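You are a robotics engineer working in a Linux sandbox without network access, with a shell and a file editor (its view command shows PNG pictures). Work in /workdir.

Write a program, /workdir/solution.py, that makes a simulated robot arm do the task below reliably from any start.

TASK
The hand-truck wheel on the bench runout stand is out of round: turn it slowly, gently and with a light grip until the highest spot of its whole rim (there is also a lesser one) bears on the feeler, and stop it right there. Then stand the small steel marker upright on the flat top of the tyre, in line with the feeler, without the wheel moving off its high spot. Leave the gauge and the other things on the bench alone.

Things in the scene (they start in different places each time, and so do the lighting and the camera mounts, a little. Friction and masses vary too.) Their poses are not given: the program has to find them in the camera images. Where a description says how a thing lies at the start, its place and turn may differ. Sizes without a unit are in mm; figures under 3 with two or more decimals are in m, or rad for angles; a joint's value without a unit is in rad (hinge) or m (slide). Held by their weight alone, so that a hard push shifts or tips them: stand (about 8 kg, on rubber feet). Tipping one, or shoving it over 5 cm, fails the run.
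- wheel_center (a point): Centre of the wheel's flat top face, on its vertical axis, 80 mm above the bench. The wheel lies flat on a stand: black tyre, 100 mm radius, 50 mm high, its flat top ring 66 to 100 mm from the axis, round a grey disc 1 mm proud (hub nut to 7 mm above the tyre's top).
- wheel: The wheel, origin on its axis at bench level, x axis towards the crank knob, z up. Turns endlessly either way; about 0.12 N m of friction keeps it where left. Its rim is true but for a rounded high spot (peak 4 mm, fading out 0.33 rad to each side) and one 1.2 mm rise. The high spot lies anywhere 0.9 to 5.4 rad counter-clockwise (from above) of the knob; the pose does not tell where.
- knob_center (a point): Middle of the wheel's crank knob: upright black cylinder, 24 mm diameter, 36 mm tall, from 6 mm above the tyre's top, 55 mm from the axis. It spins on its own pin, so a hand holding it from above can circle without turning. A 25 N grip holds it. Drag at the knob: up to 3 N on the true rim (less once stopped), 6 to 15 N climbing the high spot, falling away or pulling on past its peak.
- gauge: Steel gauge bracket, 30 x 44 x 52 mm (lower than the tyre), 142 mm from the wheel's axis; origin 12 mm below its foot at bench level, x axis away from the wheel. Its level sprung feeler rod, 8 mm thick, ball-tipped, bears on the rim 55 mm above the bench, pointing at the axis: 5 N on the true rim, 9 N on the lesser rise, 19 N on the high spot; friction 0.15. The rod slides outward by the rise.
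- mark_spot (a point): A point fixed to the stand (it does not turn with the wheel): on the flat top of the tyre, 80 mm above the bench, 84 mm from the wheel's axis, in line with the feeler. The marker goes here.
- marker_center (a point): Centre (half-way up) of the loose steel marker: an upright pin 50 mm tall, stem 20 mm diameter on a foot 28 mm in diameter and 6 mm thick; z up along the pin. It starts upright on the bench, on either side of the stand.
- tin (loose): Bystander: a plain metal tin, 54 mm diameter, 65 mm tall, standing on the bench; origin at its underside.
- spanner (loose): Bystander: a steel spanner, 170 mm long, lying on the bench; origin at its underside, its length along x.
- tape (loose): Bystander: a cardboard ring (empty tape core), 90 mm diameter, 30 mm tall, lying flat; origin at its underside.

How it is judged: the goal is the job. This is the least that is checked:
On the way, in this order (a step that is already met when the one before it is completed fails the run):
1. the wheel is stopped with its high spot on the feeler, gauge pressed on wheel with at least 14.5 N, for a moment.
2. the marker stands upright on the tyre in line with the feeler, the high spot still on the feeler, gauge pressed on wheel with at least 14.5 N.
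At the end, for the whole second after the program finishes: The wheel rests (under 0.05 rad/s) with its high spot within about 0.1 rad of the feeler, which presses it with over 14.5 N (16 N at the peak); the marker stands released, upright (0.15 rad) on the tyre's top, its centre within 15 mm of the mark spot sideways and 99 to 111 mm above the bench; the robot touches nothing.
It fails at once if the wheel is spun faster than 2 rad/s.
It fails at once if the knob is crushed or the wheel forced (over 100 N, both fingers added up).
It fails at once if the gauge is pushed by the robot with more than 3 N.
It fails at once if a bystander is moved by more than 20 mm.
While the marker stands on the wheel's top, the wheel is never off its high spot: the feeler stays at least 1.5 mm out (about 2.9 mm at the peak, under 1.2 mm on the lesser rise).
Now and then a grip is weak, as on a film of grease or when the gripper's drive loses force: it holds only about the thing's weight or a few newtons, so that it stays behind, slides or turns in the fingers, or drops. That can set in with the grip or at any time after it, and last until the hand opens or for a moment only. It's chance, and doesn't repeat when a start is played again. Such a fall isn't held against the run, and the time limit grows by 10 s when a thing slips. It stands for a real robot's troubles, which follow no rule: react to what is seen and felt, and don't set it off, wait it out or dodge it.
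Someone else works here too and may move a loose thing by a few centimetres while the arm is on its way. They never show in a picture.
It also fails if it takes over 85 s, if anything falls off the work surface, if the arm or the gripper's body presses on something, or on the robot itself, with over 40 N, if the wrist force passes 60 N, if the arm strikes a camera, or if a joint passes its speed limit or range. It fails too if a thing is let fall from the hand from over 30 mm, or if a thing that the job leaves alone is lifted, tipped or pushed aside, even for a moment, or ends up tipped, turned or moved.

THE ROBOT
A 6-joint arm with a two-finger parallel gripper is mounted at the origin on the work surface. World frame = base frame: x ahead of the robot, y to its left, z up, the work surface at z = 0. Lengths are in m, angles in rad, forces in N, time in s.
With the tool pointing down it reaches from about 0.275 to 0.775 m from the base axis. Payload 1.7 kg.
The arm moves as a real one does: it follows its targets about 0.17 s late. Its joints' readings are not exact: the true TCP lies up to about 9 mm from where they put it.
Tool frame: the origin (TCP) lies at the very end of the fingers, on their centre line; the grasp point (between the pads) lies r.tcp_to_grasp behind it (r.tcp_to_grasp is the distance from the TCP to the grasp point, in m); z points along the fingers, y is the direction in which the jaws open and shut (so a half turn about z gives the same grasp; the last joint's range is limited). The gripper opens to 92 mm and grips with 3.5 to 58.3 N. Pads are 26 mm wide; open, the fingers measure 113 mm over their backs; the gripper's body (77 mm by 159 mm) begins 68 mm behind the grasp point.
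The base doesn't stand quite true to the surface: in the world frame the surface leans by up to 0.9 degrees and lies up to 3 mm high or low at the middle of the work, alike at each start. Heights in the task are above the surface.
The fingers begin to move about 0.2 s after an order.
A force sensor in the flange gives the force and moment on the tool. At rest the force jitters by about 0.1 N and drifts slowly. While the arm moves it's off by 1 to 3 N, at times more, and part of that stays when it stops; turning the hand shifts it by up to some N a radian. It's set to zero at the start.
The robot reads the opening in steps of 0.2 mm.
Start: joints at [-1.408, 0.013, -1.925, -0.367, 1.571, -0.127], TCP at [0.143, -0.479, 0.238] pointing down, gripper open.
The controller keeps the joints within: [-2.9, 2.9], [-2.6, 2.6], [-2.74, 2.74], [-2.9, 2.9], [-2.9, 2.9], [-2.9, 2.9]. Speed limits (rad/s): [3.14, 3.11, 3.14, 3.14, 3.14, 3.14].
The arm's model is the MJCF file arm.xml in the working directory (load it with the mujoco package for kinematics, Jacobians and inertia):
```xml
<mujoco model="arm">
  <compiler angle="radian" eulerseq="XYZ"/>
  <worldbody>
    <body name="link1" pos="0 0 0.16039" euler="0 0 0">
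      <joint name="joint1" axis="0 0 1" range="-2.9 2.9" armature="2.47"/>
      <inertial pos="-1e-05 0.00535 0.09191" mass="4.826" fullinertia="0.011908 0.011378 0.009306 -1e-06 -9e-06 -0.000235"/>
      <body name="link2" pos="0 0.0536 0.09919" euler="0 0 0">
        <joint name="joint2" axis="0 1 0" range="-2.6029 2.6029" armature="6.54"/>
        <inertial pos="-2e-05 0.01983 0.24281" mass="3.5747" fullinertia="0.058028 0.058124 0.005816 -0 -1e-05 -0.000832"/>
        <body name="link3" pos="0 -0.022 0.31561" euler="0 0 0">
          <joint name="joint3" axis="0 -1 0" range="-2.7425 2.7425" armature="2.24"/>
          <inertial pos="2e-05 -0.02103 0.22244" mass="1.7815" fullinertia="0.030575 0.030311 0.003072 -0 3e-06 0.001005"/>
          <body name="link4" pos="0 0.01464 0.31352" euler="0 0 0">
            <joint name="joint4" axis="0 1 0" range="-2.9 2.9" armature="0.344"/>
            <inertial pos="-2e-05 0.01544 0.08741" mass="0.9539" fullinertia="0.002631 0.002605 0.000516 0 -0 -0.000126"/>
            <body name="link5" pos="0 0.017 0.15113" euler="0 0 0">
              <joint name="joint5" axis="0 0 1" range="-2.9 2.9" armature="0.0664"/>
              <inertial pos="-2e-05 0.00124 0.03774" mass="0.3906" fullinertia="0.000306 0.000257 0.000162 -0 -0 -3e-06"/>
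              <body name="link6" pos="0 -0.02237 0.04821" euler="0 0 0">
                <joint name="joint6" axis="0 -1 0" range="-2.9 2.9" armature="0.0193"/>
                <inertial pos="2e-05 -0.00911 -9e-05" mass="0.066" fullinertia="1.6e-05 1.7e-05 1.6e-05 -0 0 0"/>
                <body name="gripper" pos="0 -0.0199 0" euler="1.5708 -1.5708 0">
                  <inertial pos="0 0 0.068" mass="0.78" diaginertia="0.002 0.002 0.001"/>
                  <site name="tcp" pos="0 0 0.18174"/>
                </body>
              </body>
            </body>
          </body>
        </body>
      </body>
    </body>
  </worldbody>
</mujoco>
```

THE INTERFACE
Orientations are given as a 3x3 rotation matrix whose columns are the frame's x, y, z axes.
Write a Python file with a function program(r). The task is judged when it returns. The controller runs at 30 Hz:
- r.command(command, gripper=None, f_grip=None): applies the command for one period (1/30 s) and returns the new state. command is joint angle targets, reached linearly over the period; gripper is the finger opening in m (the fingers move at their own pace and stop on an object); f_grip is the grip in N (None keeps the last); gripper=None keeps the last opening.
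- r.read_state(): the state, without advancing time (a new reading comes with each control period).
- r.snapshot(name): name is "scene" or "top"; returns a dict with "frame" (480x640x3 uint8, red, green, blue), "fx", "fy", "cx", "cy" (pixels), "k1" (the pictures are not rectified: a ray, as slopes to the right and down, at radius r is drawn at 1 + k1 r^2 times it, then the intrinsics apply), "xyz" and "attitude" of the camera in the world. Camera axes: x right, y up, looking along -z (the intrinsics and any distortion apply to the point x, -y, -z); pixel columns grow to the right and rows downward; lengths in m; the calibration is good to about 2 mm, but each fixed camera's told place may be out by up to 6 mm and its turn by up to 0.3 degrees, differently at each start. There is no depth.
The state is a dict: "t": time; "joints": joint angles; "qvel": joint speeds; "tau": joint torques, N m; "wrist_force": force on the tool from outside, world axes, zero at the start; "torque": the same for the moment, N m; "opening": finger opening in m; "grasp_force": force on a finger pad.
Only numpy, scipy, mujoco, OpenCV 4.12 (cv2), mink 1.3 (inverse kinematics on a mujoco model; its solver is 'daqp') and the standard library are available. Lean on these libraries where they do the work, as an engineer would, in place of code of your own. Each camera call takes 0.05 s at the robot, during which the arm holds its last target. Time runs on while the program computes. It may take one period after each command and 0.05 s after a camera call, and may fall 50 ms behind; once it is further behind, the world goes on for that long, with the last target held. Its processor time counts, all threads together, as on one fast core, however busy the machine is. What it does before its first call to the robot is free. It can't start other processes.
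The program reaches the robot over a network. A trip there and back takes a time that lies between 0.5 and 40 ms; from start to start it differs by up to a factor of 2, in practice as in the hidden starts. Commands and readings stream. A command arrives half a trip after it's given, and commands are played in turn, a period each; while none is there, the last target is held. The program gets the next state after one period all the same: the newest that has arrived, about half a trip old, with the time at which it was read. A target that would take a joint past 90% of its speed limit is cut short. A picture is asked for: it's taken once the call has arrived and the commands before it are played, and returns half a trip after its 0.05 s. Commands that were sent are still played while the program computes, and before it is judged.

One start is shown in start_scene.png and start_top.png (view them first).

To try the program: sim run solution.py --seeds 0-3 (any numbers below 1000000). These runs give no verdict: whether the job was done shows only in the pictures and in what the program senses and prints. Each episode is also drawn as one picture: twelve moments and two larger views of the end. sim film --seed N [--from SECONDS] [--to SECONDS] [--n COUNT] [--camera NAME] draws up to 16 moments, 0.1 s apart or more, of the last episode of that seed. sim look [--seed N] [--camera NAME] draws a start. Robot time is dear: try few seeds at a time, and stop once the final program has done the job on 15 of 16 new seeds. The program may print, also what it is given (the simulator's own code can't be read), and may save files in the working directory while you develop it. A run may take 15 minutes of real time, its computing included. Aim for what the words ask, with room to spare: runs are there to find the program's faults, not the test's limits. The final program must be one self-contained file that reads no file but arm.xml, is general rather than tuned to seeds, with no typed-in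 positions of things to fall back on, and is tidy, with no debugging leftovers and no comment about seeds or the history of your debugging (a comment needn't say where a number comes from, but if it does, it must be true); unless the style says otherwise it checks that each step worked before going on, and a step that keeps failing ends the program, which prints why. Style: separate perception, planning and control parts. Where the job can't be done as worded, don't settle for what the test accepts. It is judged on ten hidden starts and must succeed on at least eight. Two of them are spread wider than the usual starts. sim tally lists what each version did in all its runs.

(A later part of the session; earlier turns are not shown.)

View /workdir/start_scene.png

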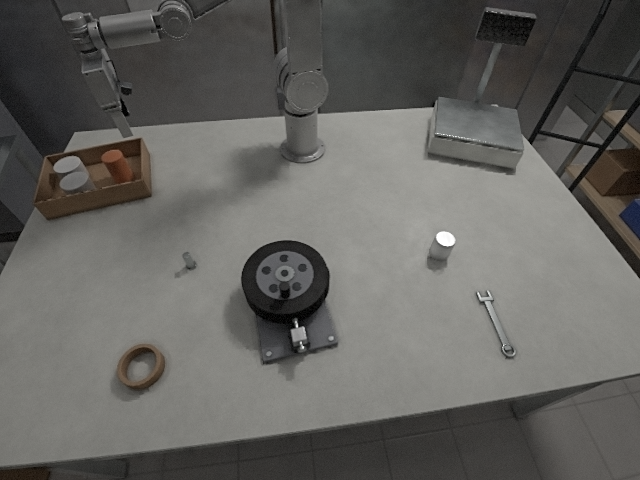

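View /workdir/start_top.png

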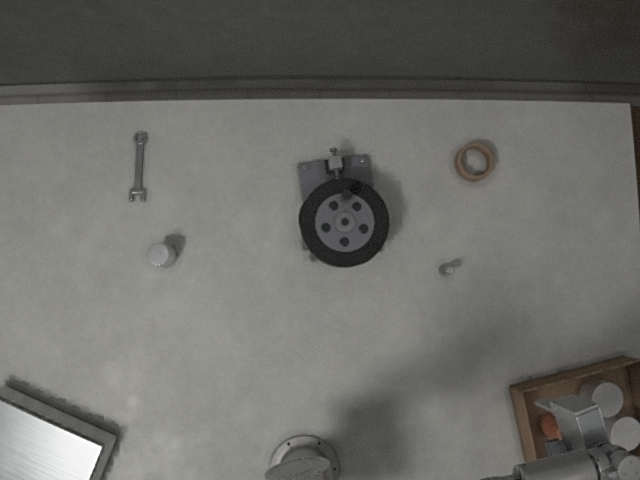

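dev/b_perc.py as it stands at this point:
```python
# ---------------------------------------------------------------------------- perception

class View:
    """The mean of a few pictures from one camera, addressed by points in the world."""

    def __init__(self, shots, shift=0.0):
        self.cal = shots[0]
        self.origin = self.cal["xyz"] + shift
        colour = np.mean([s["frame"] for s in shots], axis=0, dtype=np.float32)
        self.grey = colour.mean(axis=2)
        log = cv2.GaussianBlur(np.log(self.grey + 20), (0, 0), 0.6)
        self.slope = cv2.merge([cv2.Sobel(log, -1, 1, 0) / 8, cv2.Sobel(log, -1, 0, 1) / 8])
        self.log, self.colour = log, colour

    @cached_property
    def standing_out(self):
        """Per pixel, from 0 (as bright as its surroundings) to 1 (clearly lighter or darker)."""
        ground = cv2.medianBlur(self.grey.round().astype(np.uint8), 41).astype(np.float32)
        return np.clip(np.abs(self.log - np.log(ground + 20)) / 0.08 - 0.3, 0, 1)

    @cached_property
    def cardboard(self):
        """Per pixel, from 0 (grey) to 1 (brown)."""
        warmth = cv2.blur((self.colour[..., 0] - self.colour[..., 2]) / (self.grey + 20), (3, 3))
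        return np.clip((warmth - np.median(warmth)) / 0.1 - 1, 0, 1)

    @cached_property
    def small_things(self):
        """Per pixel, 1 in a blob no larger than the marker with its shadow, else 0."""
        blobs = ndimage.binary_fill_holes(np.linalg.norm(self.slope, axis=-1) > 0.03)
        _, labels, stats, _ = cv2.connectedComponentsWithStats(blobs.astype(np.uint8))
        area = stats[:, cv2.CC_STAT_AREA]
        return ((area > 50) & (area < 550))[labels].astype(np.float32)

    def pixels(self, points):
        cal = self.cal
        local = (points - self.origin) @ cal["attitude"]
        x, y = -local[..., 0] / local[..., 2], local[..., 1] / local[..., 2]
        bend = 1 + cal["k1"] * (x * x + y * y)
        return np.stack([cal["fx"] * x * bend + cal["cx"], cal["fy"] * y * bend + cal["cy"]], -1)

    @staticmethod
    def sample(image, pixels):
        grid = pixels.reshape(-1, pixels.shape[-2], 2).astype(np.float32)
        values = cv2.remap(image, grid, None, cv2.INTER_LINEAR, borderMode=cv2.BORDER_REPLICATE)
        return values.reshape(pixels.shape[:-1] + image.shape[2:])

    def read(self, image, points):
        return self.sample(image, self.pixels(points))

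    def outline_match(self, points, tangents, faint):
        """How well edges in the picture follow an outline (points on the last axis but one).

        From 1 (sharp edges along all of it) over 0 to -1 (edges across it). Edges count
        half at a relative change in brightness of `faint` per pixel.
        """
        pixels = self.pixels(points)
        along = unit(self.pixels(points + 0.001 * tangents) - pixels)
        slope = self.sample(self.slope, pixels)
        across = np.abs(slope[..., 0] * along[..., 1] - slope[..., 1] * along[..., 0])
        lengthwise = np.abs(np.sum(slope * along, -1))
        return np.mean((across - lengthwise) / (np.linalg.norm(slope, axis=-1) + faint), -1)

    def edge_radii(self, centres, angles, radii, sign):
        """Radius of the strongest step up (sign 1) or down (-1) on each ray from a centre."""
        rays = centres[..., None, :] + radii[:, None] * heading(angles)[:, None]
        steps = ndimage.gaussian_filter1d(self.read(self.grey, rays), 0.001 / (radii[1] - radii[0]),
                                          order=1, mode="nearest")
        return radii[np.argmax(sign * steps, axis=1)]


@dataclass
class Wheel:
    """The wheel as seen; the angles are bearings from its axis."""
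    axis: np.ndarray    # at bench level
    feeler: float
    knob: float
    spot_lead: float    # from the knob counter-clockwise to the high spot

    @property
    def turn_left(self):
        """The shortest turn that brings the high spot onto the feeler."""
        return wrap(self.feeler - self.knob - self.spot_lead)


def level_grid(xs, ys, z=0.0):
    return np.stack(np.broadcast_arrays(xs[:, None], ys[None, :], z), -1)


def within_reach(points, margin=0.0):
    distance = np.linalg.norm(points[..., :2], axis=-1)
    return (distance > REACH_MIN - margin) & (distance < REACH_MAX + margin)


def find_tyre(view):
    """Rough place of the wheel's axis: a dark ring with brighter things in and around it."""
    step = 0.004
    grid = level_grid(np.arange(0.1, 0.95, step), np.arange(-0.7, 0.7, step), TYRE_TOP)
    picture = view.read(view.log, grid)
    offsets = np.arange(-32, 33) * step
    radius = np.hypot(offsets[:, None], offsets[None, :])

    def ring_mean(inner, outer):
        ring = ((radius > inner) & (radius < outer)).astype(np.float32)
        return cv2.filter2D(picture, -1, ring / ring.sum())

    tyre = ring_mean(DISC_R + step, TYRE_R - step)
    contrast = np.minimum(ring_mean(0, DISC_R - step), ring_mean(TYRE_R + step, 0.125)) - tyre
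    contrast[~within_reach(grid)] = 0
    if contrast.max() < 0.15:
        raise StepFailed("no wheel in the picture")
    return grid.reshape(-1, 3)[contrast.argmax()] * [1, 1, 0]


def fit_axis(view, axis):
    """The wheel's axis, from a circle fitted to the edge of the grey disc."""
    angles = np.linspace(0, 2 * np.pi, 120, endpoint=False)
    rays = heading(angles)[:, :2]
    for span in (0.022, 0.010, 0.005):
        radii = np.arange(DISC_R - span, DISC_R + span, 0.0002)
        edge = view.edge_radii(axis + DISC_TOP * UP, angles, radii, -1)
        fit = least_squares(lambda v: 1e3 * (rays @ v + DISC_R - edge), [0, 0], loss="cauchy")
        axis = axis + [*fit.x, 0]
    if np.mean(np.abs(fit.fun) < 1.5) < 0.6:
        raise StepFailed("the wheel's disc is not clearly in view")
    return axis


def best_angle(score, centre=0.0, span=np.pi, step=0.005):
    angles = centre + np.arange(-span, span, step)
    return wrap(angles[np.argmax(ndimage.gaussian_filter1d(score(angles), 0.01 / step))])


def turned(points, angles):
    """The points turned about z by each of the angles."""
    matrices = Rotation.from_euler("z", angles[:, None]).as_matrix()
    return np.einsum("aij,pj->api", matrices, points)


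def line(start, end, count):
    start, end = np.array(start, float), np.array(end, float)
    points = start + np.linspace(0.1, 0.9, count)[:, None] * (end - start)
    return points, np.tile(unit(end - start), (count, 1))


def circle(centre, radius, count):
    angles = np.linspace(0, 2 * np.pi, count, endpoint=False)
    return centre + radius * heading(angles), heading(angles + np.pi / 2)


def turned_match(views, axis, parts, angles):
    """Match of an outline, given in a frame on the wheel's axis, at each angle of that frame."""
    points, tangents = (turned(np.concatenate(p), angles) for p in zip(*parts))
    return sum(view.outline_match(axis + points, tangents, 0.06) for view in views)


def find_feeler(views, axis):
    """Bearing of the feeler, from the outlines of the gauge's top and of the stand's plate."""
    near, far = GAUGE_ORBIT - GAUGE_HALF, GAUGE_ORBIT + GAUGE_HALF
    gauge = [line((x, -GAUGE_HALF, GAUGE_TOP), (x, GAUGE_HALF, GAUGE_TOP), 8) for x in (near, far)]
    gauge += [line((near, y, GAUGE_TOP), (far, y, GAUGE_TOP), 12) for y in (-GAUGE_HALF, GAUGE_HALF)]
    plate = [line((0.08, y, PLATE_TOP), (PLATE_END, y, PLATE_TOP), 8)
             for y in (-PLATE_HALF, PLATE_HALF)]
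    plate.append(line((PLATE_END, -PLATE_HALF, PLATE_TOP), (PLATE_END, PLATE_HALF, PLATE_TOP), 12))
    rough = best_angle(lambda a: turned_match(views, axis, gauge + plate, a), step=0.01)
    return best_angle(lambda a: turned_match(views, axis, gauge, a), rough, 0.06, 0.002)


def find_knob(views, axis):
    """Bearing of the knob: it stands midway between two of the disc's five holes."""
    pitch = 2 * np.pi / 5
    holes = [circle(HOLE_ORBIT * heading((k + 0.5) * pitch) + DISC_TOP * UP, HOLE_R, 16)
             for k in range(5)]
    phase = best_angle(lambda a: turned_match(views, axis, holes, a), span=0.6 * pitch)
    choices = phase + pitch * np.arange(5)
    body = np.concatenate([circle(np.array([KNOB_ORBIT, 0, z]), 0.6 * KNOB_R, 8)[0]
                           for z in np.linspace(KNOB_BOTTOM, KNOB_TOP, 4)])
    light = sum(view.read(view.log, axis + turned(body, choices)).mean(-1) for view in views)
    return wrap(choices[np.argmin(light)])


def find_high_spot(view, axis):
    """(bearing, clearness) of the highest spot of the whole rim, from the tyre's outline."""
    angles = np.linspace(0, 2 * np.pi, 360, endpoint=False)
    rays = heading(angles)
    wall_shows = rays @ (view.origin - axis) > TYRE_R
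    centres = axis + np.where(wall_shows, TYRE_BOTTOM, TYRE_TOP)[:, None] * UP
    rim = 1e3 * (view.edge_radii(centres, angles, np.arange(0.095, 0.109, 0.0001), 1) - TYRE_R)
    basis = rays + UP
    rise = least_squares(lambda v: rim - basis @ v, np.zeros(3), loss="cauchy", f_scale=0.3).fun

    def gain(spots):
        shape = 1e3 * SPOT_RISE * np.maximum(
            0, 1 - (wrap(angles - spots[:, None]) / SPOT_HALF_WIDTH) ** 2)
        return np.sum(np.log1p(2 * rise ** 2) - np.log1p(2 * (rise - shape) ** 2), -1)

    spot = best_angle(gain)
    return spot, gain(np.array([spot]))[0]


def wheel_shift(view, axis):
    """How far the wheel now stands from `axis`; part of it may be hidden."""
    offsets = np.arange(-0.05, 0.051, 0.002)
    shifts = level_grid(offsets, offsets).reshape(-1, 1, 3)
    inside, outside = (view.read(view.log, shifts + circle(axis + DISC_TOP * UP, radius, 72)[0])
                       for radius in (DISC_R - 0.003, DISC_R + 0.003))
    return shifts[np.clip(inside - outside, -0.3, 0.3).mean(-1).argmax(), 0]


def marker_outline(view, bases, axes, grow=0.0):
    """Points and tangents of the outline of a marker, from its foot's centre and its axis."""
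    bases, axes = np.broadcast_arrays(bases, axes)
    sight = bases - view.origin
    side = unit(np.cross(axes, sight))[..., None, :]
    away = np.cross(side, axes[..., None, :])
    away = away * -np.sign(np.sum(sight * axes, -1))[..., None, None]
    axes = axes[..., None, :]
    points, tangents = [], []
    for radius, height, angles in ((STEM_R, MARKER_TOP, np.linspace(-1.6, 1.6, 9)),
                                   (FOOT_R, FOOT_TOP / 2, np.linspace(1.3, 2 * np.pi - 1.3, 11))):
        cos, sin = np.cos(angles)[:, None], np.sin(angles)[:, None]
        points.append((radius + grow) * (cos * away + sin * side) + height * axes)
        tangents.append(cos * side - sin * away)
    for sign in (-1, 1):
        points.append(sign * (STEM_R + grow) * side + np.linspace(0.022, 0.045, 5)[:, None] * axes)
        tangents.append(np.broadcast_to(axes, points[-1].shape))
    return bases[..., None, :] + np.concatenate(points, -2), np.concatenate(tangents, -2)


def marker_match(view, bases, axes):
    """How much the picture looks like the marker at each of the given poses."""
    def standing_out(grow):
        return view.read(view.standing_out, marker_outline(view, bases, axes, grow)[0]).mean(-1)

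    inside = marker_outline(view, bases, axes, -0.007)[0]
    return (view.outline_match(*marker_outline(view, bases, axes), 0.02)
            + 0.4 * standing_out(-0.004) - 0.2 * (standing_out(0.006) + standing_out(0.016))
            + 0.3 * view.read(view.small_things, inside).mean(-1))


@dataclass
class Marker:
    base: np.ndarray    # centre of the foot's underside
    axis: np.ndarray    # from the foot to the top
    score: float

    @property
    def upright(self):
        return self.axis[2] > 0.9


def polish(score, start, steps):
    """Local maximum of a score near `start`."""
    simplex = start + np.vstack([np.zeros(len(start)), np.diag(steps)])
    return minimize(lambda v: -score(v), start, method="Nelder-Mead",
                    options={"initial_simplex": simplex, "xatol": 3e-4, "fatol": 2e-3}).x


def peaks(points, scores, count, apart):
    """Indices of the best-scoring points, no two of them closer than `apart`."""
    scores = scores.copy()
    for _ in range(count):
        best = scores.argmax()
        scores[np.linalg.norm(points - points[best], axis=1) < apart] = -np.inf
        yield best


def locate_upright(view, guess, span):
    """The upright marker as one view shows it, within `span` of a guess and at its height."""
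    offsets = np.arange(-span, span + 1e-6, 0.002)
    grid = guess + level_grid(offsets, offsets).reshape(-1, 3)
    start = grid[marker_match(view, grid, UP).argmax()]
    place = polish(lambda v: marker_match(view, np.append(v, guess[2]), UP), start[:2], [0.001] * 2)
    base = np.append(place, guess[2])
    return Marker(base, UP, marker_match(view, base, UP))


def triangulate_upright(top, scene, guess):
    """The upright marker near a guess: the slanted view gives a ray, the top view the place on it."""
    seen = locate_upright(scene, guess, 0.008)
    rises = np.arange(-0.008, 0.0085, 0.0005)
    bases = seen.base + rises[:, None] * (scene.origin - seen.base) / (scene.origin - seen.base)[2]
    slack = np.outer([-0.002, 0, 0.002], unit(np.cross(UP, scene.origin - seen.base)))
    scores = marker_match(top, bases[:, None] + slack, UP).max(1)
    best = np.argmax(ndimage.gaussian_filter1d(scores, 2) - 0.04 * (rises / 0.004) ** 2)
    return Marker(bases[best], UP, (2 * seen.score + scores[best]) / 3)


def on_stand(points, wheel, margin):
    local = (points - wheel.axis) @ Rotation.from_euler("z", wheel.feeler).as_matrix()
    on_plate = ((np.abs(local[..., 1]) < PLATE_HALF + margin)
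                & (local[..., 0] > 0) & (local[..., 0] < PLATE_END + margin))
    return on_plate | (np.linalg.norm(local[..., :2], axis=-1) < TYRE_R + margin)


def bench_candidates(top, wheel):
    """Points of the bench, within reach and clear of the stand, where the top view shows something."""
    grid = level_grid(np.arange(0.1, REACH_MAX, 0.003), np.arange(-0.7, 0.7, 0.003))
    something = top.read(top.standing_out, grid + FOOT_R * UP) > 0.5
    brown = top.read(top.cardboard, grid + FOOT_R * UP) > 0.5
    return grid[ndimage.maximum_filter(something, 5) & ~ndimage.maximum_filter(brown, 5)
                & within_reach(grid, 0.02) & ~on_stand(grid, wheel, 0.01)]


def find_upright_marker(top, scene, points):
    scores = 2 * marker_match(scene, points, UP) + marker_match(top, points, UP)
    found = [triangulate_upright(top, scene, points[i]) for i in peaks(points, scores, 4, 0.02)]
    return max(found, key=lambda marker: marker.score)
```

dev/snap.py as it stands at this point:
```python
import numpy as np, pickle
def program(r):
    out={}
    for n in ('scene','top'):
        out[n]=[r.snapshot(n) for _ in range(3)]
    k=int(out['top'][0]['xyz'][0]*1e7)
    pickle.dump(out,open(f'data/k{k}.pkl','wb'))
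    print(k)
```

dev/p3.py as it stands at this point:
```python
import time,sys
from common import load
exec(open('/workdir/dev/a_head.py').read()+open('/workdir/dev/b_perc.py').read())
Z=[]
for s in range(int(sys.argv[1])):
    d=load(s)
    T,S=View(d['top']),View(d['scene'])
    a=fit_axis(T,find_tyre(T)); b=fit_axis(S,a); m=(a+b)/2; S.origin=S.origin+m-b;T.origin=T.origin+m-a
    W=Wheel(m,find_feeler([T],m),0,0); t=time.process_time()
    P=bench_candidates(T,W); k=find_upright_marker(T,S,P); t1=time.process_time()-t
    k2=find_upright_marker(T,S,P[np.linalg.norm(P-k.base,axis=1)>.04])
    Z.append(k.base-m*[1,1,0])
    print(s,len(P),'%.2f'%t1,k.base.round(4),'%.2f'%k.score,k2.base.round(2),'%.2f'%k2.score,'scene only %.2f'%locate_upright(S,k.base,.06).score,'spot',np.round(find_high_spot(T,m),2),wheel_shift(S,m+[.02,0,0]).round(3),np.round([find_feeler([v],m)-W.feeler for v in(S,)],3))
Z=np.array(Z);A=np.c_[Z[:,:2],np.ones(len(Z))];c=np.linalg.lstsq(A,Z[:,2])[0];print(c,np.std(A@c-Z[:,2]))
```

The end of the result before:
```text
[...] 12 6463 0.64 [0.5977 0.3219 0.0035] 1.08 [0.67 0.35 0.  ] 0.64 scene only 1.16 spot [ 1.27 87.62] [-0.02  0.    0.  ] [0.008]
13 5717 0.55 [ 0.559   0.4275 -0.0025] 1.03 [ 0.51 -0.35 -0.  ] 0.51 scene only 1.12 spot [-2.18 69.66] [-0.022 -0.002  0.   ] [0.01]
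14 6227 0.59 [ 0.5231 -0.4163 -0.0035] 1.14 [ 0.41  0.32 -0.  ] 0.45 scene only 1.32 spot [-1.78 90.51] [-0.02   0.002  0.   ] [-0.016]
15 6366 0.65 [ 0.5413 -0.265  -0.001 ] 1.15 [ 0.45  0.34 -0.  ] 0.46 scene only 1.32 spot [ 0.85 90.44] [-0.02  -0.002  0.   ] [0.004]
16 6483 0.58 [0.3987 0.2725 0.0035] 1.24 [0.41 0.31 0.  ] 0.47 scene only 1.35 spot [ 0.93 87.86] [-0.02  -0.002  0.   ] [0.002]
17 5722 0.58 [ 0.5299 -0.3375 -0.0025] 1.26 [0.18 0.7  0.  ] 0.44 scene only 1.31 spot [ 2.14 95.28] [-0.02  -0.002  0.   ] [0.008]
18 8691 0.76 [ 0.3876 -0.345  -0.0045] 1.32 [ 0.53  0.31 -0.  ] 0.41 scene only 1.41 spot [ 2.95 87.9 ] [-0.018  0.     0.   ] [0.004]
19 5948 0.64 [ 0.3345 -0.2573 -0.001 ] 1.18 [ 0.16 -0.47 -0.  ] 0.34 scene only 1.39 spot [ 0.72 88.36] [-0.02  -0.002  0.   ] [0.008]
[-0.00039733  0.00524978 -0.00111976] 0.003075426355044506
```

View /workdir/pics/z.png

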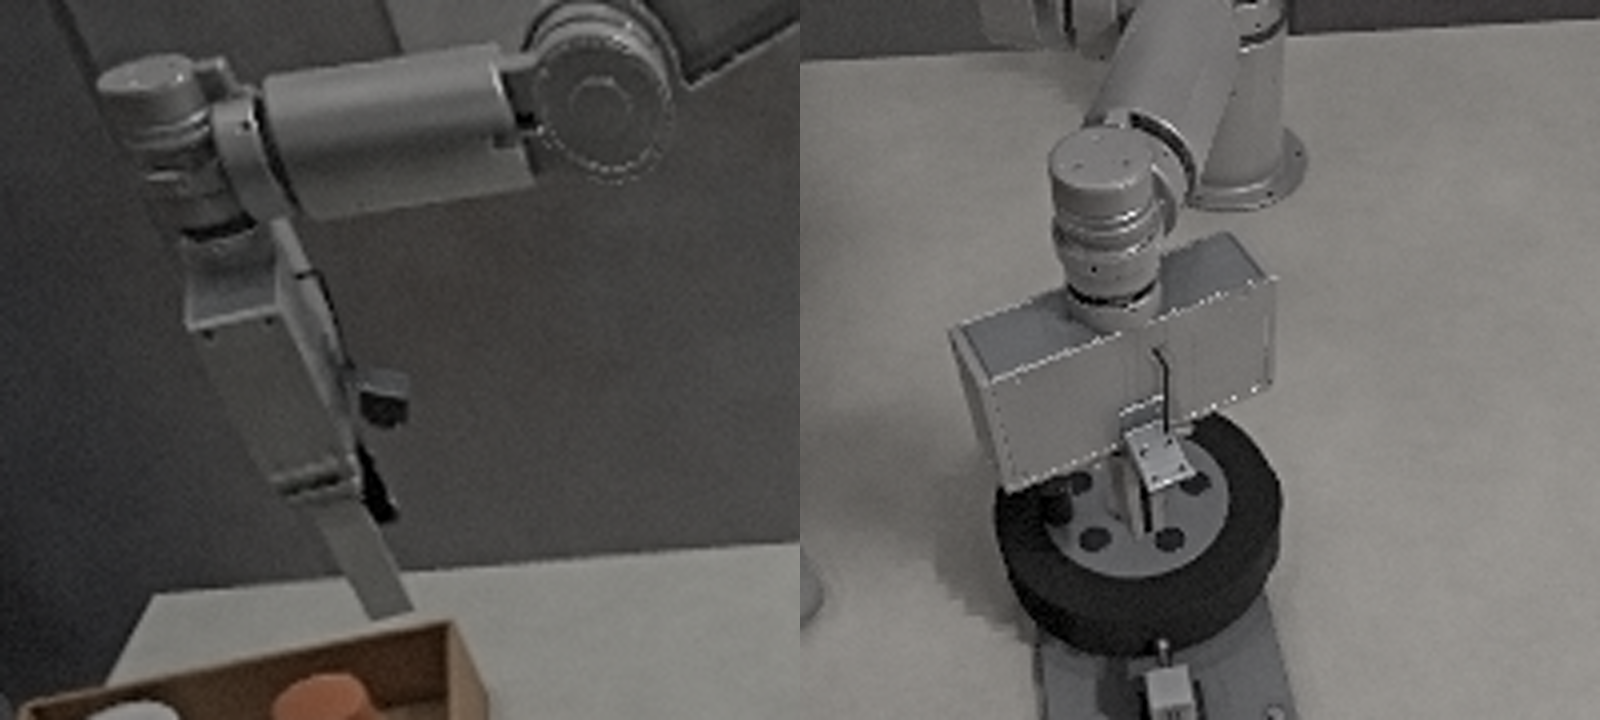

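```bash
cd /workdir/dev; python - <<'E'
s=open('b_perc.py').read()
s=s.replace('''    scores = marker_match(top, bases[:, None] + slack, UP).max(1)
    best = np.argmax(ndimage.gaussian_filter1d(scores, 2) - 0.04 * (rises / 0.004) ** 2)
    return Marker(bases[best], UP, (2 * seen.score + scores[best]) / 3)
''','''    trials = bases[:, None] + slack
    face, tangents = circle(MARKER_TOP * UP, STEM_R, 16)
    edges = (top.outline_match(*marker_outline(top, trials, UP), 0.04)
             + 0.5 * top.outline_match(trials[..., None, :] + face, tangents, 0.04)).max(1)
    best = np.argmax(ndimage.gaussian_filter1d(edges, 2) - 0.03 * (rises / 0.004) ** 2)
    return Marker(bases[best], UP, (2 * seen.score + marker_match(top, trials[best], UP).max()) / 3)
''')
s=s.replace('''def find_feeler(views, axis):''','''def find_feeler(top, scene, axis):''').replace('turned_match(views, axis, gauge + plate, a)','turned_match((top, scene), axis, gauge + plate, a)').replace('turned_match(views, axis, gauge, a)','turned_match((top,), axis, gauge, a)')
s+='''class Eyes:
    """The two cameras, shifted so that they agree with each other and with the arm at the wheel."""

    def __init__(self, robot):
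        self.robot = robot
        self.shifts = {"top": np.zeros(3), "scene": np.zeros(3)}
        self.aligned = False
        self.spot_lead, self.spot_clearness = 0.0, 0.0

    def view(self, name):
        return View([self.robot.snapshot(name) for _ in range(3)], self.shifts[name])

    def shift_by(self, offset):
        self.shifts = {name: shift + offset for name, shift in self.shifts.items()}

    def align(self, top, scene):
        from_top = fit_axis(top, find_tyre(top))
        gap = fit_axis(scene, from_top + wheel_shift(scene, from_top)) - from_top
        for name, view, shift in (("top", top, gap / 2), ("scene", scene, -gap / 2)):
            self.shifts[name] = shift
            view.origin = view.origin + shift
        self.aligned = True

    def survey(self):
        """(wheel, top view, scene view); the arm must be out of the way."""
        top, scene = self.view("top"), self.view("scene")
        if not self.aligned:
            self.align(top, scene)
        axis = fit_axis(top, find_tyre(top))
        knob = find_knob((top, scene), axis)
        if self.spot_clearness < CLEAR_SPOT:
            spot, clearness = find_high_spot(top, axis)
            if clearness > self.spot_clearness:
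                self.spot_lead, self.spot_clearness = spot - knob, clearness
        if self.spot_clearness < FAINT_SPOT:
            raise StepFailed("no high spot shows on the rim")
        return Wheel(axis, find_feeler(top, scene, axis), knob, self.spot_lead), top, scene

    def forget_spot(self):
        self.spot_clearness = 0.0


'''
s=s.replace('''-- perception

''','''-- perception

FAINT_SPOT, CLEAR_SPOT = 15, 45     # clearness of the high spot: barely usable, beyond doubt
MARKER_SEEN = 0.65                  # least score of a marker that counts as found


''')
open('b_perc.py','w').write(s)
E
sed -i 's/find_feeler(\[T\],m)/find_feeler(T,S,m)/; s/,np.round(\[find_feeler.*$/)/' p3.py; python p3.py 20 | cut -c1-70
cat > c_plan.py <<'E'
# ---------------------------------------------------------------------------- planning

TRAVEL_Z = 0.175            # fingertips, and a marker held in them, clear the knob
KNOB_GRIP_Z = 0.104         # fingertips clear the hub nut
MARKER_GRIP_Z = 0.020       # fingertips above the marker's base: the pads hold it above its middle
KNOB_OPENING, MARKER_OPENING = 0.070, 0.056


@dataclass
class Pose:
    """The TCP, the bearing of the jaws' axis, and the hand's tilt about that axis."""
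    position: np.ndarray
    yaw: float
    tilt: float = 0.0

    def matrix(self):
        jaws = heading(self.yaw)
        down = np.column_stack([np.cross(jaws, -UP), jaws, -UP])
        return down @ Rotation.from_euler("y", self.tilt).as_matrix()

    def moved(self, offset):
        return Pose(self.position + offset, self.yaw, self.tilt)

    def at_height(self, z):
        return self.moved((z - self.position[2]) * UP)


def wrist_angle(position, yaw):
    """About what the last joint reads with the hand pointing down."""
    return bearing(position) - yaw - np.pi / 2


def down_pose(position, jaws, now):
    """Of the poses with the jaws' axis along `jaws`, one near `now` that leaves the wrist room."""
    yaws = jaws + np.pi * np.arange(-4, 5)
    wrist = wrist_angle(position, yaws)
    cost = (np.abs(wrist - wrist_angle(now.position, now.yaw)) + 0.5 * np.abs(wrist)
            + 100 * (np.abs(wrist) > 2.5))
    return Pose(position, yaws[cost.argmin()])


def path(start, end, speed):
    """Poses, one a period, from rest to rest; the TCP sweeps round the base rather than across it."""
    def polar(pose):
        p = pose.position
        return np.array([np.hypot(p[0], p[1]), bearing(p), p[2], pose.yaw, pose.tilt])

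    first = polar(start)
    change = polar(end) - first
    length = np.linalg.norm(change[:3] * [1, first[0] + change[0] / 2, 1])
    duration = max(length / speed, 2.2 * np.sqrt(length), abs(change[3] - change[1]) / 1.4,
                   abs(change[4]) / 0.7, 0.2)
    count = int(np.ceil(duration / PERIOD))
    for share in (1 - np.cos(np.pi * np.arange(1, count + 1) / count)) / 2:
        radius, angle, z, yaw, tilt = first + share * change
        yield Pose(radius * heading(angle) + z * UP, yaw, tilt)


def lookout_pose(wheel, side, now):
    """A pose to the given side (1 left, -1 right) from which the arm hides little of the bench."""
    position = 0.32 * heading(bearing(wheel.axis) + side * 0.9) + 0.25 * UP
    return Pose(position, now.yaw + bearing(position) - bearing(now.position))


def peek_position(target, scene, back, z):
    """Above a target and a little behind it, so that the slanted camera still sees it."""
    return (target + back * unit((target - scene.origin) * [1, 1, 0])) * [1, 1, 0] + z * UP


def footprint(centre, jaws, along, across):
    """Points of a level rectangle about `centre` for each bearing of the jaws."""
    return centre + turned(level_grid(along, across).reshape(-1, 3), jaws)


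def marker_jaws(marker, wheel, top, scene):
    """Bearing of the jaws for gripping the standing marker clear of its neighbours.

    Along the slanted camera's line of sight, where the marker's place is least sure, the
    closing jaws centre it, so that bearing is preferred.
    """
    sight = bearing(marker.base - scene.origin)
    jaws = sight + np.radians(np.arange(-90, 90, 10))
    reach = np.linspace(MARKER_OPENING / 2, MARKER_OPENING / 2 + 0.02, 5)
    fingers = footprint(marker.base + 0.03 * UP, jaws, np.append(reach, -reach),
                        np.linspace(-0.02, 0.02, 7))
    body = footprint(marker.base, jaws, np.linspace(-0.085, 0.085, 9), np.linspace(-0.045, 0.045, 5))
    cost = (20 * top.read(top.cardboard, fingers).mean(-1)
            + 0.5 * top.read(top.standing_out, fingers).mean(-1)
            + 20 * on_stand(fingers, wheel, 0.005).mean(-1)
            + 20 * (np.linalg.norm((body - wheel.axis)[..., :2], axis=-1) < DISC_R + 0.01).mean(-1)
            + 0.5 * np.sin(jaws - sight) ** 2)
    return jaws[cost.argmin()]


E
cat > d_ctrl.py <<'E'
# ---------------------------------------------------------------------------- control

KNOB_GRIP, MARKER_GRIP, FEEL_GRIP = 22.0, 25.0, 5.0     # N
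TURN_SPEED = 0.45           # rad/s
YIELD = 0.00035             # m/s per N with which the hand gives way across the knob's circle
MAX_LOAD = 40.0             # N


class Arm:
    def __init__(self, robot, model):
        self.robot = robot
        self.state = robot.read_state()
        self.target = mink.Configuration(model, self.state["joints"])
        self.measured = mink.Configuration(model)
        self.task = mink.FrameTask("tcp", "site", position_cost=1.0, orientation_cost=0.3)
        hand = self.target.get_transform_frame_to_world("tcp", "site")
        position = hand.translation().copy()
        yaw = wrist_angle(position, 0.0) - self.state["joints"][5]
        self.pose = Pose(position, yaw + wrap(bearing(hand.rotation().as_matrix()[:, 1]) - yaw))
        self.zero = np.zeros(3)

    @property
    def time(self):
        return self.state["t"]

    @property
    def opening(self):
        return self.state["opening"]

    @property
    def force(self):
        return self.state["wrist_force"] - self.zero

    @property
    def position(self):
        """The TCP according to the joints' readings."""
        self.measured.update(self.state["joints"])
        return self.measured.get_transform_frame_to_world("tcp", "site").translation().copy()

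    def holds(self, radius):
        return abs(self.opening - 2 * radius) < 0.003

    def step(self, pose=None, opening=None, grip=None):
        if pose is not None:
            self.pose = pose
            rotation = mink.SO3.from_matrix(pose.matrix())
            self.task.set_target(mink.SE3.from_rotation_and_translation(rotation, pose.position))
            for _ in range(2):
                change = mink.solve_ik(self.target, [self.task], 1.0, "daqp", damping=1e-6)
                self.target.integrate_inplace(change, 1.0)
            if np.linalg.norm(self.task.compute_error(self.target)[:3]) > 0.003:
                raise StepFailed("the pose is out of reach")
        self.state = self.robot.command(self.target.q.copy(), opening, grip)

    def wait(self, seconds, opening=None, grip=None):
        for _ in range(round(seconds / PERIOD)):
            self.step(None, opening, grip)

    def tare(self, settle=0.3):
        """Let the arm come to rest with nothing pressing on it, and zero the force there."""
        self.wait(settle)
        readings = []
        for _ in range(4):
            self.step()
            readings.append(self.state["wrist_force"])
        self.zero = np.mean(readings, axis=0)

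    def relax(self):
        """Give up the distance by which the target runs ahead of the arm."""
        self.step(Pose(self.position, self.pose.yaw, self.pose.tilt))

    def move(self, end, speed=0.3, check=None):
        for pose in path(self.pose, end, speed):
            self.step(pose)
            if check:
                check()

    def rise(self, z, check=None):
        if self.pose.position[2] < z:
            self.move(self.pose.at_height(z), check=check)

    def lower(self, z, speed, limit, check=None):
        """Go straight down to height z; True if a push of `limit` from below stopped it first."""
        rate, overrun = 0.0, 6
        while overrun:
            left = self.pose.position[2] - z
            rate = min(speed, rate + 0.25 * PERIOD, np.sqrt(0.5 * max(left, 0)))
            self.step(self.pose.moved(-min(left, rate * PERIOD) * UP))
            overrun -= left < 1e-4
            if check:
                check()
            if self.force[2] > limit:
                self.step(self.pose.at_height(self.position[2]))
                return True
        return False

    def close_on(self, radius, grip, speed=0.05):
        """Close gently on a round thing and check that it is between the pads."""
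        opening = self.opening
        while opening > 2 * radius - 0.008:
            opening -= speed * PERIOD
            self.step(opening=opening, grip=FEEL_GRIP * 2)
        self.wait(0.4, opening=0.0, grip=grip)
        if not self.holds(radius):
            raise StepFailed(f"the fingers closed to {self.opening * 1e3:.0f} mm")

    def open_to(self, opening):
        """Let go slowly, then open fully."""
        start = self.opening
        if start < opening:
            for gap in np.linspace(0.001, 0.006, 6):
                self.step(opening=start + gap)
        self.wait(0.35, opening=opening)


def feel_knob(arm):
    """Close until a finger meets the knob; the knob's offset from the TCP's target along the jaws."""
    arm.tare()
    jaws, opening = heading(arm.pose.yaw), arm.opening
    while abs(arm.force @ jaws) < 1.2 and arm.state["grasp_force"] < 1.0:
        opening -= 0.035 * PERIOD
        if arm.opening < 2 * KNOB_R - 0.004 or opening < 0:
            raise StepFailed("the fingers did not find the knob")
        arm.step(opening=opening, grip=FEEL_GRIP)
    gap = max(arm.opening / 2 - KNOB_R, 0.0)
    offset = np.sign(arm.force @ jaws) * gap + (arm.position - arm.pose.position) @ jaws
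    arm.wait(0.3, opening=KNOB_OPENING)
    return offset * jaws


def crank(arm, axis, goal, turn):
    """Carry the gripped knob round `axis` by about `turn`, until it is at the bearing `goal`.

    The hand gives way to radial and vertical force. Returns (angle left, drag) along the way.
    """
    sense = np.sign(turn)
    angle = bearing(arm.pose.position - axis)
    centre = arm.pose.position - KNOB_ORBIT * heading(angle)
    left, speed, trace = abs(turn), 0.0, []
    deadline = arm.time + left / TURN_SPEED + 5.0
    while left > 0.015:
        speed = min(TURN_SPEED, speed + 1.0 * PERIOD, 0.06 + 1.3 * left)
        angle += sense * speed * PERIOD
        now = bearing(arm.position - axis)
        outward, force = heading(now), arm.force
        centre = centre + YIELD * PERIOD * ((force @ outward) * outward + 0.7 * force[2] * UP)
        arm.step(Pose(centre + KNOB_ORBIT * heading(angle), arm.pose.yaw))
        left += wrap(sense * (goal - now) - left)
        trace.append((left, -sense * force @ np.cross(UP, outward)))
        if not arm.holds(KNOB_R):
            raise StepFailed("the knob slipped in the fingers")
        if np.linalg.norm(force) > MAX_LOAD or arm.time > deadline:
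            raise StepFailed("the wheel does not follow the hand")
    arm.wait(0.2)
    return np.array(trace).reshape(-1, 2)


def climb_felt(trace):
    """Whether the drag rose as it does up the high spot; None if the turn was too short to tell."""
    left, drag = trace[8:].T
    before = drag[(left > SPOT_HALF_WIDTH) & (left < SPOT_HALF_WIDTH + 0.5)]
    if len(before) < 5:
        return None
    return ndimage.median_filter(drag, 5)[left < SPOT_HALF_WIDTH].max() > np.median(before) + 2.5


E
cat > e_job.py <<'E'
# ---------------------------------------------------------------------------- the job

SPOT_TOLERANCE = 0.04       # rad
MARK_TOLERANCE = 0.009      # m
ATTEMPTS = 5


class Job:
    def __init__(self, robot, model):
        self.arm = Arm(robot, model)
        self.eyes = Eyes(robot)
        self.calibrated = False
        self.wheel = self.top = self.scene = None

    def say(self, text):
        print(f"{self.arm.time:5.1f} s  {text}")

    def look(self):
        self.wheel, self.top, self.scene = self.eyes.survey()

    def back_off(self, side):
        """Let go of whatever is held, clear the cameras' view and look again."""
        arm = self.arm
        if arm.opening < 0.035:
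            arm.relax()
            arm.wait(0.2)
            arm.open_to(0.044)
        arm.rise(0.15)
        arm.move(lookout_pose(self.wheel, side, arm.pose))
        arm.wait(0.2)
        self.look()

    def run(self):
        self.look()
        marker = self.find_marker()
        side = np.sign(wrap(bearing(marker.base) - bearing(self.wheel.axis)))
        self.seat_high_spot(-side)
        self.stand_marker(-side)

    # Step 1: the high spot onto the feeler.

    def seat_high_spot(self, side):
        for _ in range(ATTEMPTS):
            felt = None
            try:
                felt = self.turn_wheel()
            except StepFailed as trouble:
                self.say(f"turning: {trouble}")
            self.back_off(side)
            self.say(f"the high spot is {self.wheel.turn_left:+.3f} rad from the feeler")
            if abs(self.wheel.turn_left) < SPOT_TOLERANCE:
                if felt is None or felt:
                    return
                self.say("no climb was felt there: looking for the high spot afresh")
                self.eyes.forget_spot()
                self.look()
                if abs(self.wheel.turn_left) < SPOT_TOLERANCE:
                    return
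        raise StepFailed("the high spot could not be brought onto the feeler")

    def turn_wheel(self):
        arm, wheel = self.arm, self.wheel
        turn = wheel.turn_left
        goal = wheel.knob + turn
        seen = wheel.axis + KNOB_ORBIT * heading(wheel.knob) + KNOB_GRIP_Z * UP
        # The radial touch comes first because it cannot turn the wheel.
        touches = [wheel.knob, wheel.knob + np.pi / 2][self.calibrated:]

        arm.step(opening=KNOB_OPENING)
        arm.move(down_pose(peek_position(seen, self.scene, 0.04, 0.155), touches[0], arm.pose))
        arm.tare()
        if np.linalg.norm(wheel_shift(self.eyes.view("scene"), wheel.axis)) > 0.007:
            raise StepFailed("the stand has been moved")
        arm.move(Pose(seen + 0.04 * UP, arm.pose.yaw))
        if arm.lower(KNOB_GRIP_Z, 0.05, 6.0):
            raise StepFailed("the fingers met something on the way down to the knob")

        for jaws in touches:
            arm.move(down_pose(arm.pose.position, jaws, arm.pose))
            offset = feel_knob(arm)
            arm.move(arm.pose.moved(offset))
        error = (arm.pose.position - seen) * [1, 1, 0]
        if np.linalg.norm(error) > 0.02:
            raise StepFailed("the knob is not where it was seen")
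        if not self.calibrated:
            self.eyes.shift_by(error)
            self.calibrated = True
        self.say(f"the knob is felt {np.round(error[:2] * 1e3, 1)} mm from where it was seen")

        # At the high spot, where the drag is greatest, a pad pushes the knob squarely.
        arm.move(down_pose(arm.pose.position, goal + np.pi / 2, arm.pose))
        arm.step(opening=0.040)
        arm.tare()
        arm.close_on(KNOB_R, KNOB_GRIP)
        trace = crank(arm, wheel.axis + error, goal, turn)
        self.say(f"turned {turn:+.2f} rad against up to {trace[:, 1].max(initial=0):.0f} N")
        return climb_felt(trace)

    # Step 2: the marker onto the tyre.

    def mark_spot(self):
        return self.wheel.axis + MARK_ORBIT * heading(self.wheel.feeler) + TYRE_TOP * UP

    def find_marker(self):
        marker = find_upright_marker(self.top, self.scene, bench_candidates(self.top, self.wheel))
        if marker.score < MARKER_SEEN:
            raise StepFailed("the marker is not to be seen")
        return marker

    def stand_marker(self, side):
        for _ in range(ATTEMPTS):
            marker = self.find_marker()
            try:
                self.pick(marker)
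                self.place()
            except StepFailed as trouble:
                self.say(f"marker: {trouble}")
                self.back_off(side)
                continue
            self.back_off(side)
            m = locate_upright(self.scene, self.mark_spot(), 0.03)
            self.say(f"placed {m.base - self.mark_spot()} {m.score} {self.wheel.turn_left}")
            return
        raise StepFailed("the marker could not be stood on the tyre")

    def check_held(self):
        if not self.arm.holds(STEM_R):
            raise StepFailed("it slipped from the fingers")

    def pick(self, marker):
        arm = self.arm
        arm.step(opening=MARKER_OPENING)
        for _ in range(3):
            jaws = marker_jaws(marker, self.wheel, self.top, self.scene)
            peek = down_pose(peek_position(marker.base, self.scene, 0.05, marker.base[2] + 0.085),
                             jaws, arm.pose)
            if np.linalg.norm(peek.position - arm.pose.position) > 0.1:
                arm.move(peek.at_height(max(TRAVEL_Z, peek.position[2])))
            arm.move(peek)
            arm.tare()
            expected, marker = marker, locate_upright(self.eyes.view("scene"), marker.base, 0.06)
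            self.say(f"marker {marker.base} {marker.score} {marker.base - expected.base}")
            if marker.score < MARKER_SEEN:
                raise StepFailed("it is no longer where it was seen")
            if np.linalg.norm(marker.base - expected.base) < 0.008:
                break
            self.say("the marker has been moved")
        arm.move(Pose(marker.base + 0.07 * UP, arm.pose.yaw))
        if arm.lower(marker.base[2] + MARKER_GRIP_Z, 0.06, 5.0):
            raise StepFailed("the fingers met something on the way down")
        arm.close_on(STEM_R, MARKER_GRIP, 0.04)

    def place(self):
        arm = self.arm
        spot = self.mark_spot() + MARKER_GRIP_Z * UP
        above = down_pose(spot, self.wheel.feeler, arm.pose).at_height(0.16)
        arm.rise(above.position[2], self.check_held)
        arm.move(above, check=self.check_held)
        arm.tare(0.2)
        touched = (arm.lower(spot[2] + 0.014, 0.05, 5.0, self.check_held)
                   or arm.lower(spot[2] - 0.015, 0.01, 3.0, self.check_held))
        if not touched:
            raise StepFailed("it did not meet the tyre")
        self.say(f"touched at {arm.position - spot}")


def program(r):
    job = Job(r, mujoco.MjModel.from_xml_path("arm.xml"))
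    try:
        job.run()
    except StepFailed as trouble:
        job.say(f"giving up: {trouble}")
E
cat > z_log.py <<'E'

import pickle as _pk
_program=program
class _Rec:
    def __init__(s,r): s.r=r; s.log=[]; s.shots=[]; s.tcp_to_grasp=r.tcp_to_grasp
    def read_state(s): return s.r.read_state()
    def command(s,q,g=None,f=None):
        st=s.r.command(q,g,f); s.log.append(dict(st,q=q,g=g,f=f)); return st
    def snapshot(s,n):
        x=s.r.snapshot(n); s.shots.append((n,s.log[-1]['t'] if s.log else 0,x)); return x
_crank=crank; _tr=[]
def crank(*a):
    t=_crank(*a); _tr.append(t); return t
_survey=Eyes.survey; _sv=[]
def _s(self):
    o=_survey(self); _sv.append((dict(self.shifts),o[0].__dict__.copy())); return o
Eyes.survey=_s
def program(r):
    R=_Rec(r)
    try: _program(R)
    finally:
        k=int(R.shots[0][2]['xyz'][0]*1e7); print('LOG',k)
        _pk.dump(dict(log=R.log,shots=R.shots,tr=_tr,sv=_sv),open(f'data/k{k}.pkl','wb'))
E
cat > run.sh <<'E'
#!/bin/bash
cd /workdir/dev; cat a_head.py b_perc.py c_plan.py d_ctrl.py e_job.py > ../solution.py; cat ../solution.py $2 z_log.py > logged.py; cd ..
sim run dev/logged.py --seeds $1 | tee dev/last.log | grep -v -e drawn -e LOG
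python - <<'F'
import re,os
for b in re.split(r'(?m)^seed ',open('dev/last.log').read()):
    m=re.search(r'LOG (\d+)',b)
    if m: os.rename(f'data/k{m[1]}.pkl',f'data/r{int(re.match(r"\d+",b)[0])}.pkl')
F
E
chmod +x run.sh; ./run.sh 1-4
```

```text
0 5819 0.76 [ 0.4692  0.4647 -0.007 ] 1.02 [ 0.48  0.45 -0.  ] 0.90 sc
1 7307 0.65 [ 0.5342  0.3982 -0.002 ] 1.08 [0.56 0.37 0.01] 0.61 scene
2 5326 0.50 [0.4286 0.431  0.0075] 1.20 [ 0.47 -0.34  0.  ] 0.35 scene
3 6452 0.61 [ 0.5216  0.3345 -0.001 ] 1.22 [ 0.47 -0.37 -0.01] 0.45 sc
4 6619 1.12 [0.4604 0.3525 0.006 ] 1.27 [ 0.64  0.36 -0.  ] 0.38 scene
5 6565 0.74 [ 0.4958 -0.2704 -0.0025] 1.27 [0.18 0.69 0.  ] 0.45 scene
6 6547 0.87 [ 0.5366 -0.3302 -0.0055] 1.11 [ 0.78 -0.12  0.  ] 0.40 sc
7 6868 1.02 [0.4481 0.4126 0.004 ] 1.26 [ 0.35 -0.32 -0.  ] 0.45 scene
8 6875 0.77 [ 0.3545 -0.4054 -0.004 ] 1.01 [ 0.7   0.33 -0.  ] 0.60 sc
9 7028 0.86 [ 0.5906 -0.2422  0.001 ] 1.21 [ 0.6  -0.28 -0.01] 0.50 sc
10 5808 0.53 [0.5001 0.3066 0.001 ] 1.04 [ 0.54  0.28 -0.  ] 0.44 scen
11 7390 0.80 [ 0.4457 -0.4156 -0.007 ] 0.87 [ 0.48 -0.4  -0.  ] 0.49 s
12 6463 0.63 [0.5974 0.3221 0.003 ] 1.08 [ 0.67  0.36 -0.  ] 0.63 scen
13 5717 0.49 [ 0.5573  0.4296 -0.0055] 1.03 [ 0.51 -0.35 -0.  ] 0.51 s
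14 6227 0.62 [ 0.5216 -0.4175 -0.006 ] 1.15 [ 0.41  0.32 -0.  ] 0.45 s
15 6366 0.63 [ 0.5434 -0.2643  0.0025] 1.12 [ 0.45  0.34 -0.  ] 0.46 s
16 6483 0.55 [0.3995 0.272  0.0045] 1.25 [0.41 0.31 0.  ] 0.47 scene o
17 5722 0.82 [ 0.529  -0.3381 -0.004 ] 1.26 [0.18 0.7  0.  ] 0.43 scen
18 8691 1.47 [ 0.3881 -0.3448 -0.004 ] 1.31 [ 0.53  0.31 -0.  ] 0.41 s
19 5948 0.75 [ 0.3386 -0.2562  0.0035] 1.16 [ 0.16 -0.47 -0.  ] 0.33 s
[-0.00804648  0.00549377 -0.00144267] 0.003978730502392657
seed 1: ran (43.09 s, 1.21 s of it while the program computed)
  peaks (forces smoothed over 0.04 s; joint_speed as a share of its limit): {'wrist_N': 22.42, 'joint_speed': 0.66}
  printed:
     11.8 s  the knob is felt [ 1.5 -3.5] mm from where it was seen
     20.6 s  turned -2.62 rad against up to 21 N
     23.4 s  the high spot is +0.015 rad from the feeler
     28.5 s  marker [ 0.53443868  0.39455299 -0.002     ] 1.3316087560190013 [-0.00113867 -0.00012109  0.        ]
     38.0 s  touched at [ 3.57628078e-04 -4.45607381e-05 -5.91353420e-03]
     41.2 s  placed [ 0.00205469 -0.00262891  0.        ] 0.8129515028073073 0.01208881569217013
seed 2: ran (47.29 s, 1.16 s of it while the program computed)
  peaks (forces smoothed over 0.04 s; joint_speed as a share of its limit): {'wrist_N': 23.75, 'joint_speed': 0.66}; upsets: ['stand was moved 19 mm at 2.7 s']
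  printed:
      3.3 s  turning: the stand has been moved
      5.3 s  the high spot is +1.969 rad from the feeler
     15.8 s  the knob is felt [ 2.7 -3.2] mm from where it was seen
     23.7 s  turned +1.97 rad against up to 23 N
     27.2 s  the high spot is +0.011 rad from the feeler
     32.3 s  marker [0.43179142 0.42752369 0.0075    ] 1.3736044717212414 [ 0.00042578 -0.00037109  0.        ]
     42.2 s  touched at [ 0.00035793 -0.00011962  0.00081754]
     45.5 s  placed [0.00539063 0.00153125 0.        ] 0.8599788022604042 0.010911184307843769
seed 3: ran (47.48 s, 1.33 s of it while the program computed)
  peaks (forces smoothed over 0.04 s; joint_speed as a share of its limit): {'wrist_N': 26.63, 'joint_speed': 0.66}; upsets: ['stand was moved 25 mm at 2.5 s']
  printed:
      3.5 s  turning: the stand has been moved
      5.4 s  the high spot is -2.485 rad from the feeler
     16.1 s  the knob is felt [1.7 0.2] mm from where it was seen
     25.0 s  turned -2.48 rad against up to 28 N
     27.8 s  the high spot is +0.003 rad from the feeler
     32.8 s  marker [ 5.23161798e-01  3.34381802e-01 -5.00000000e-04] 1.4133162666588635 [ 3.125e-05 -1.875e-04  0.000e+00]
     42.3 s  touched at [ 0.0002834  -0.00013467 -0.00485572]
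     45.5 s  placed [ 0.00351465 -0.00545508  0.        ] 0.4177643039782678 0.0032741228718875526
seed 4: ran (42.26 s, 1.43 s of it while the program computed)
  peaks (forces smoothed over 0.04 s; joint_speed as a share of its limit): {'wrist_N': 25.6, 'joint_speed': 0.66}
  printed:
     11.7 s  the knob is felt [ 7.6 -1.1] mm from where it was seen
     20.8 s  turned -2.70 rad against up to 25 N
     23.7 s  the high spot is -0.001 rad from the feeler
     28.2 s  marker [0.46881434 0.35087646 0.0065    ] 1.339983863615525 [ 0.00035938 -0.00015625  0.        ]
     37.0 s  touched at [2.58143629e-04 1.93461358e-05 2.30754638e-03]
     40.3 s  placed [2.51953125e-04 3.51562500e-05 0.00000000e+00] 0.6110002485127543 -0.001088815692191325
4 run
```

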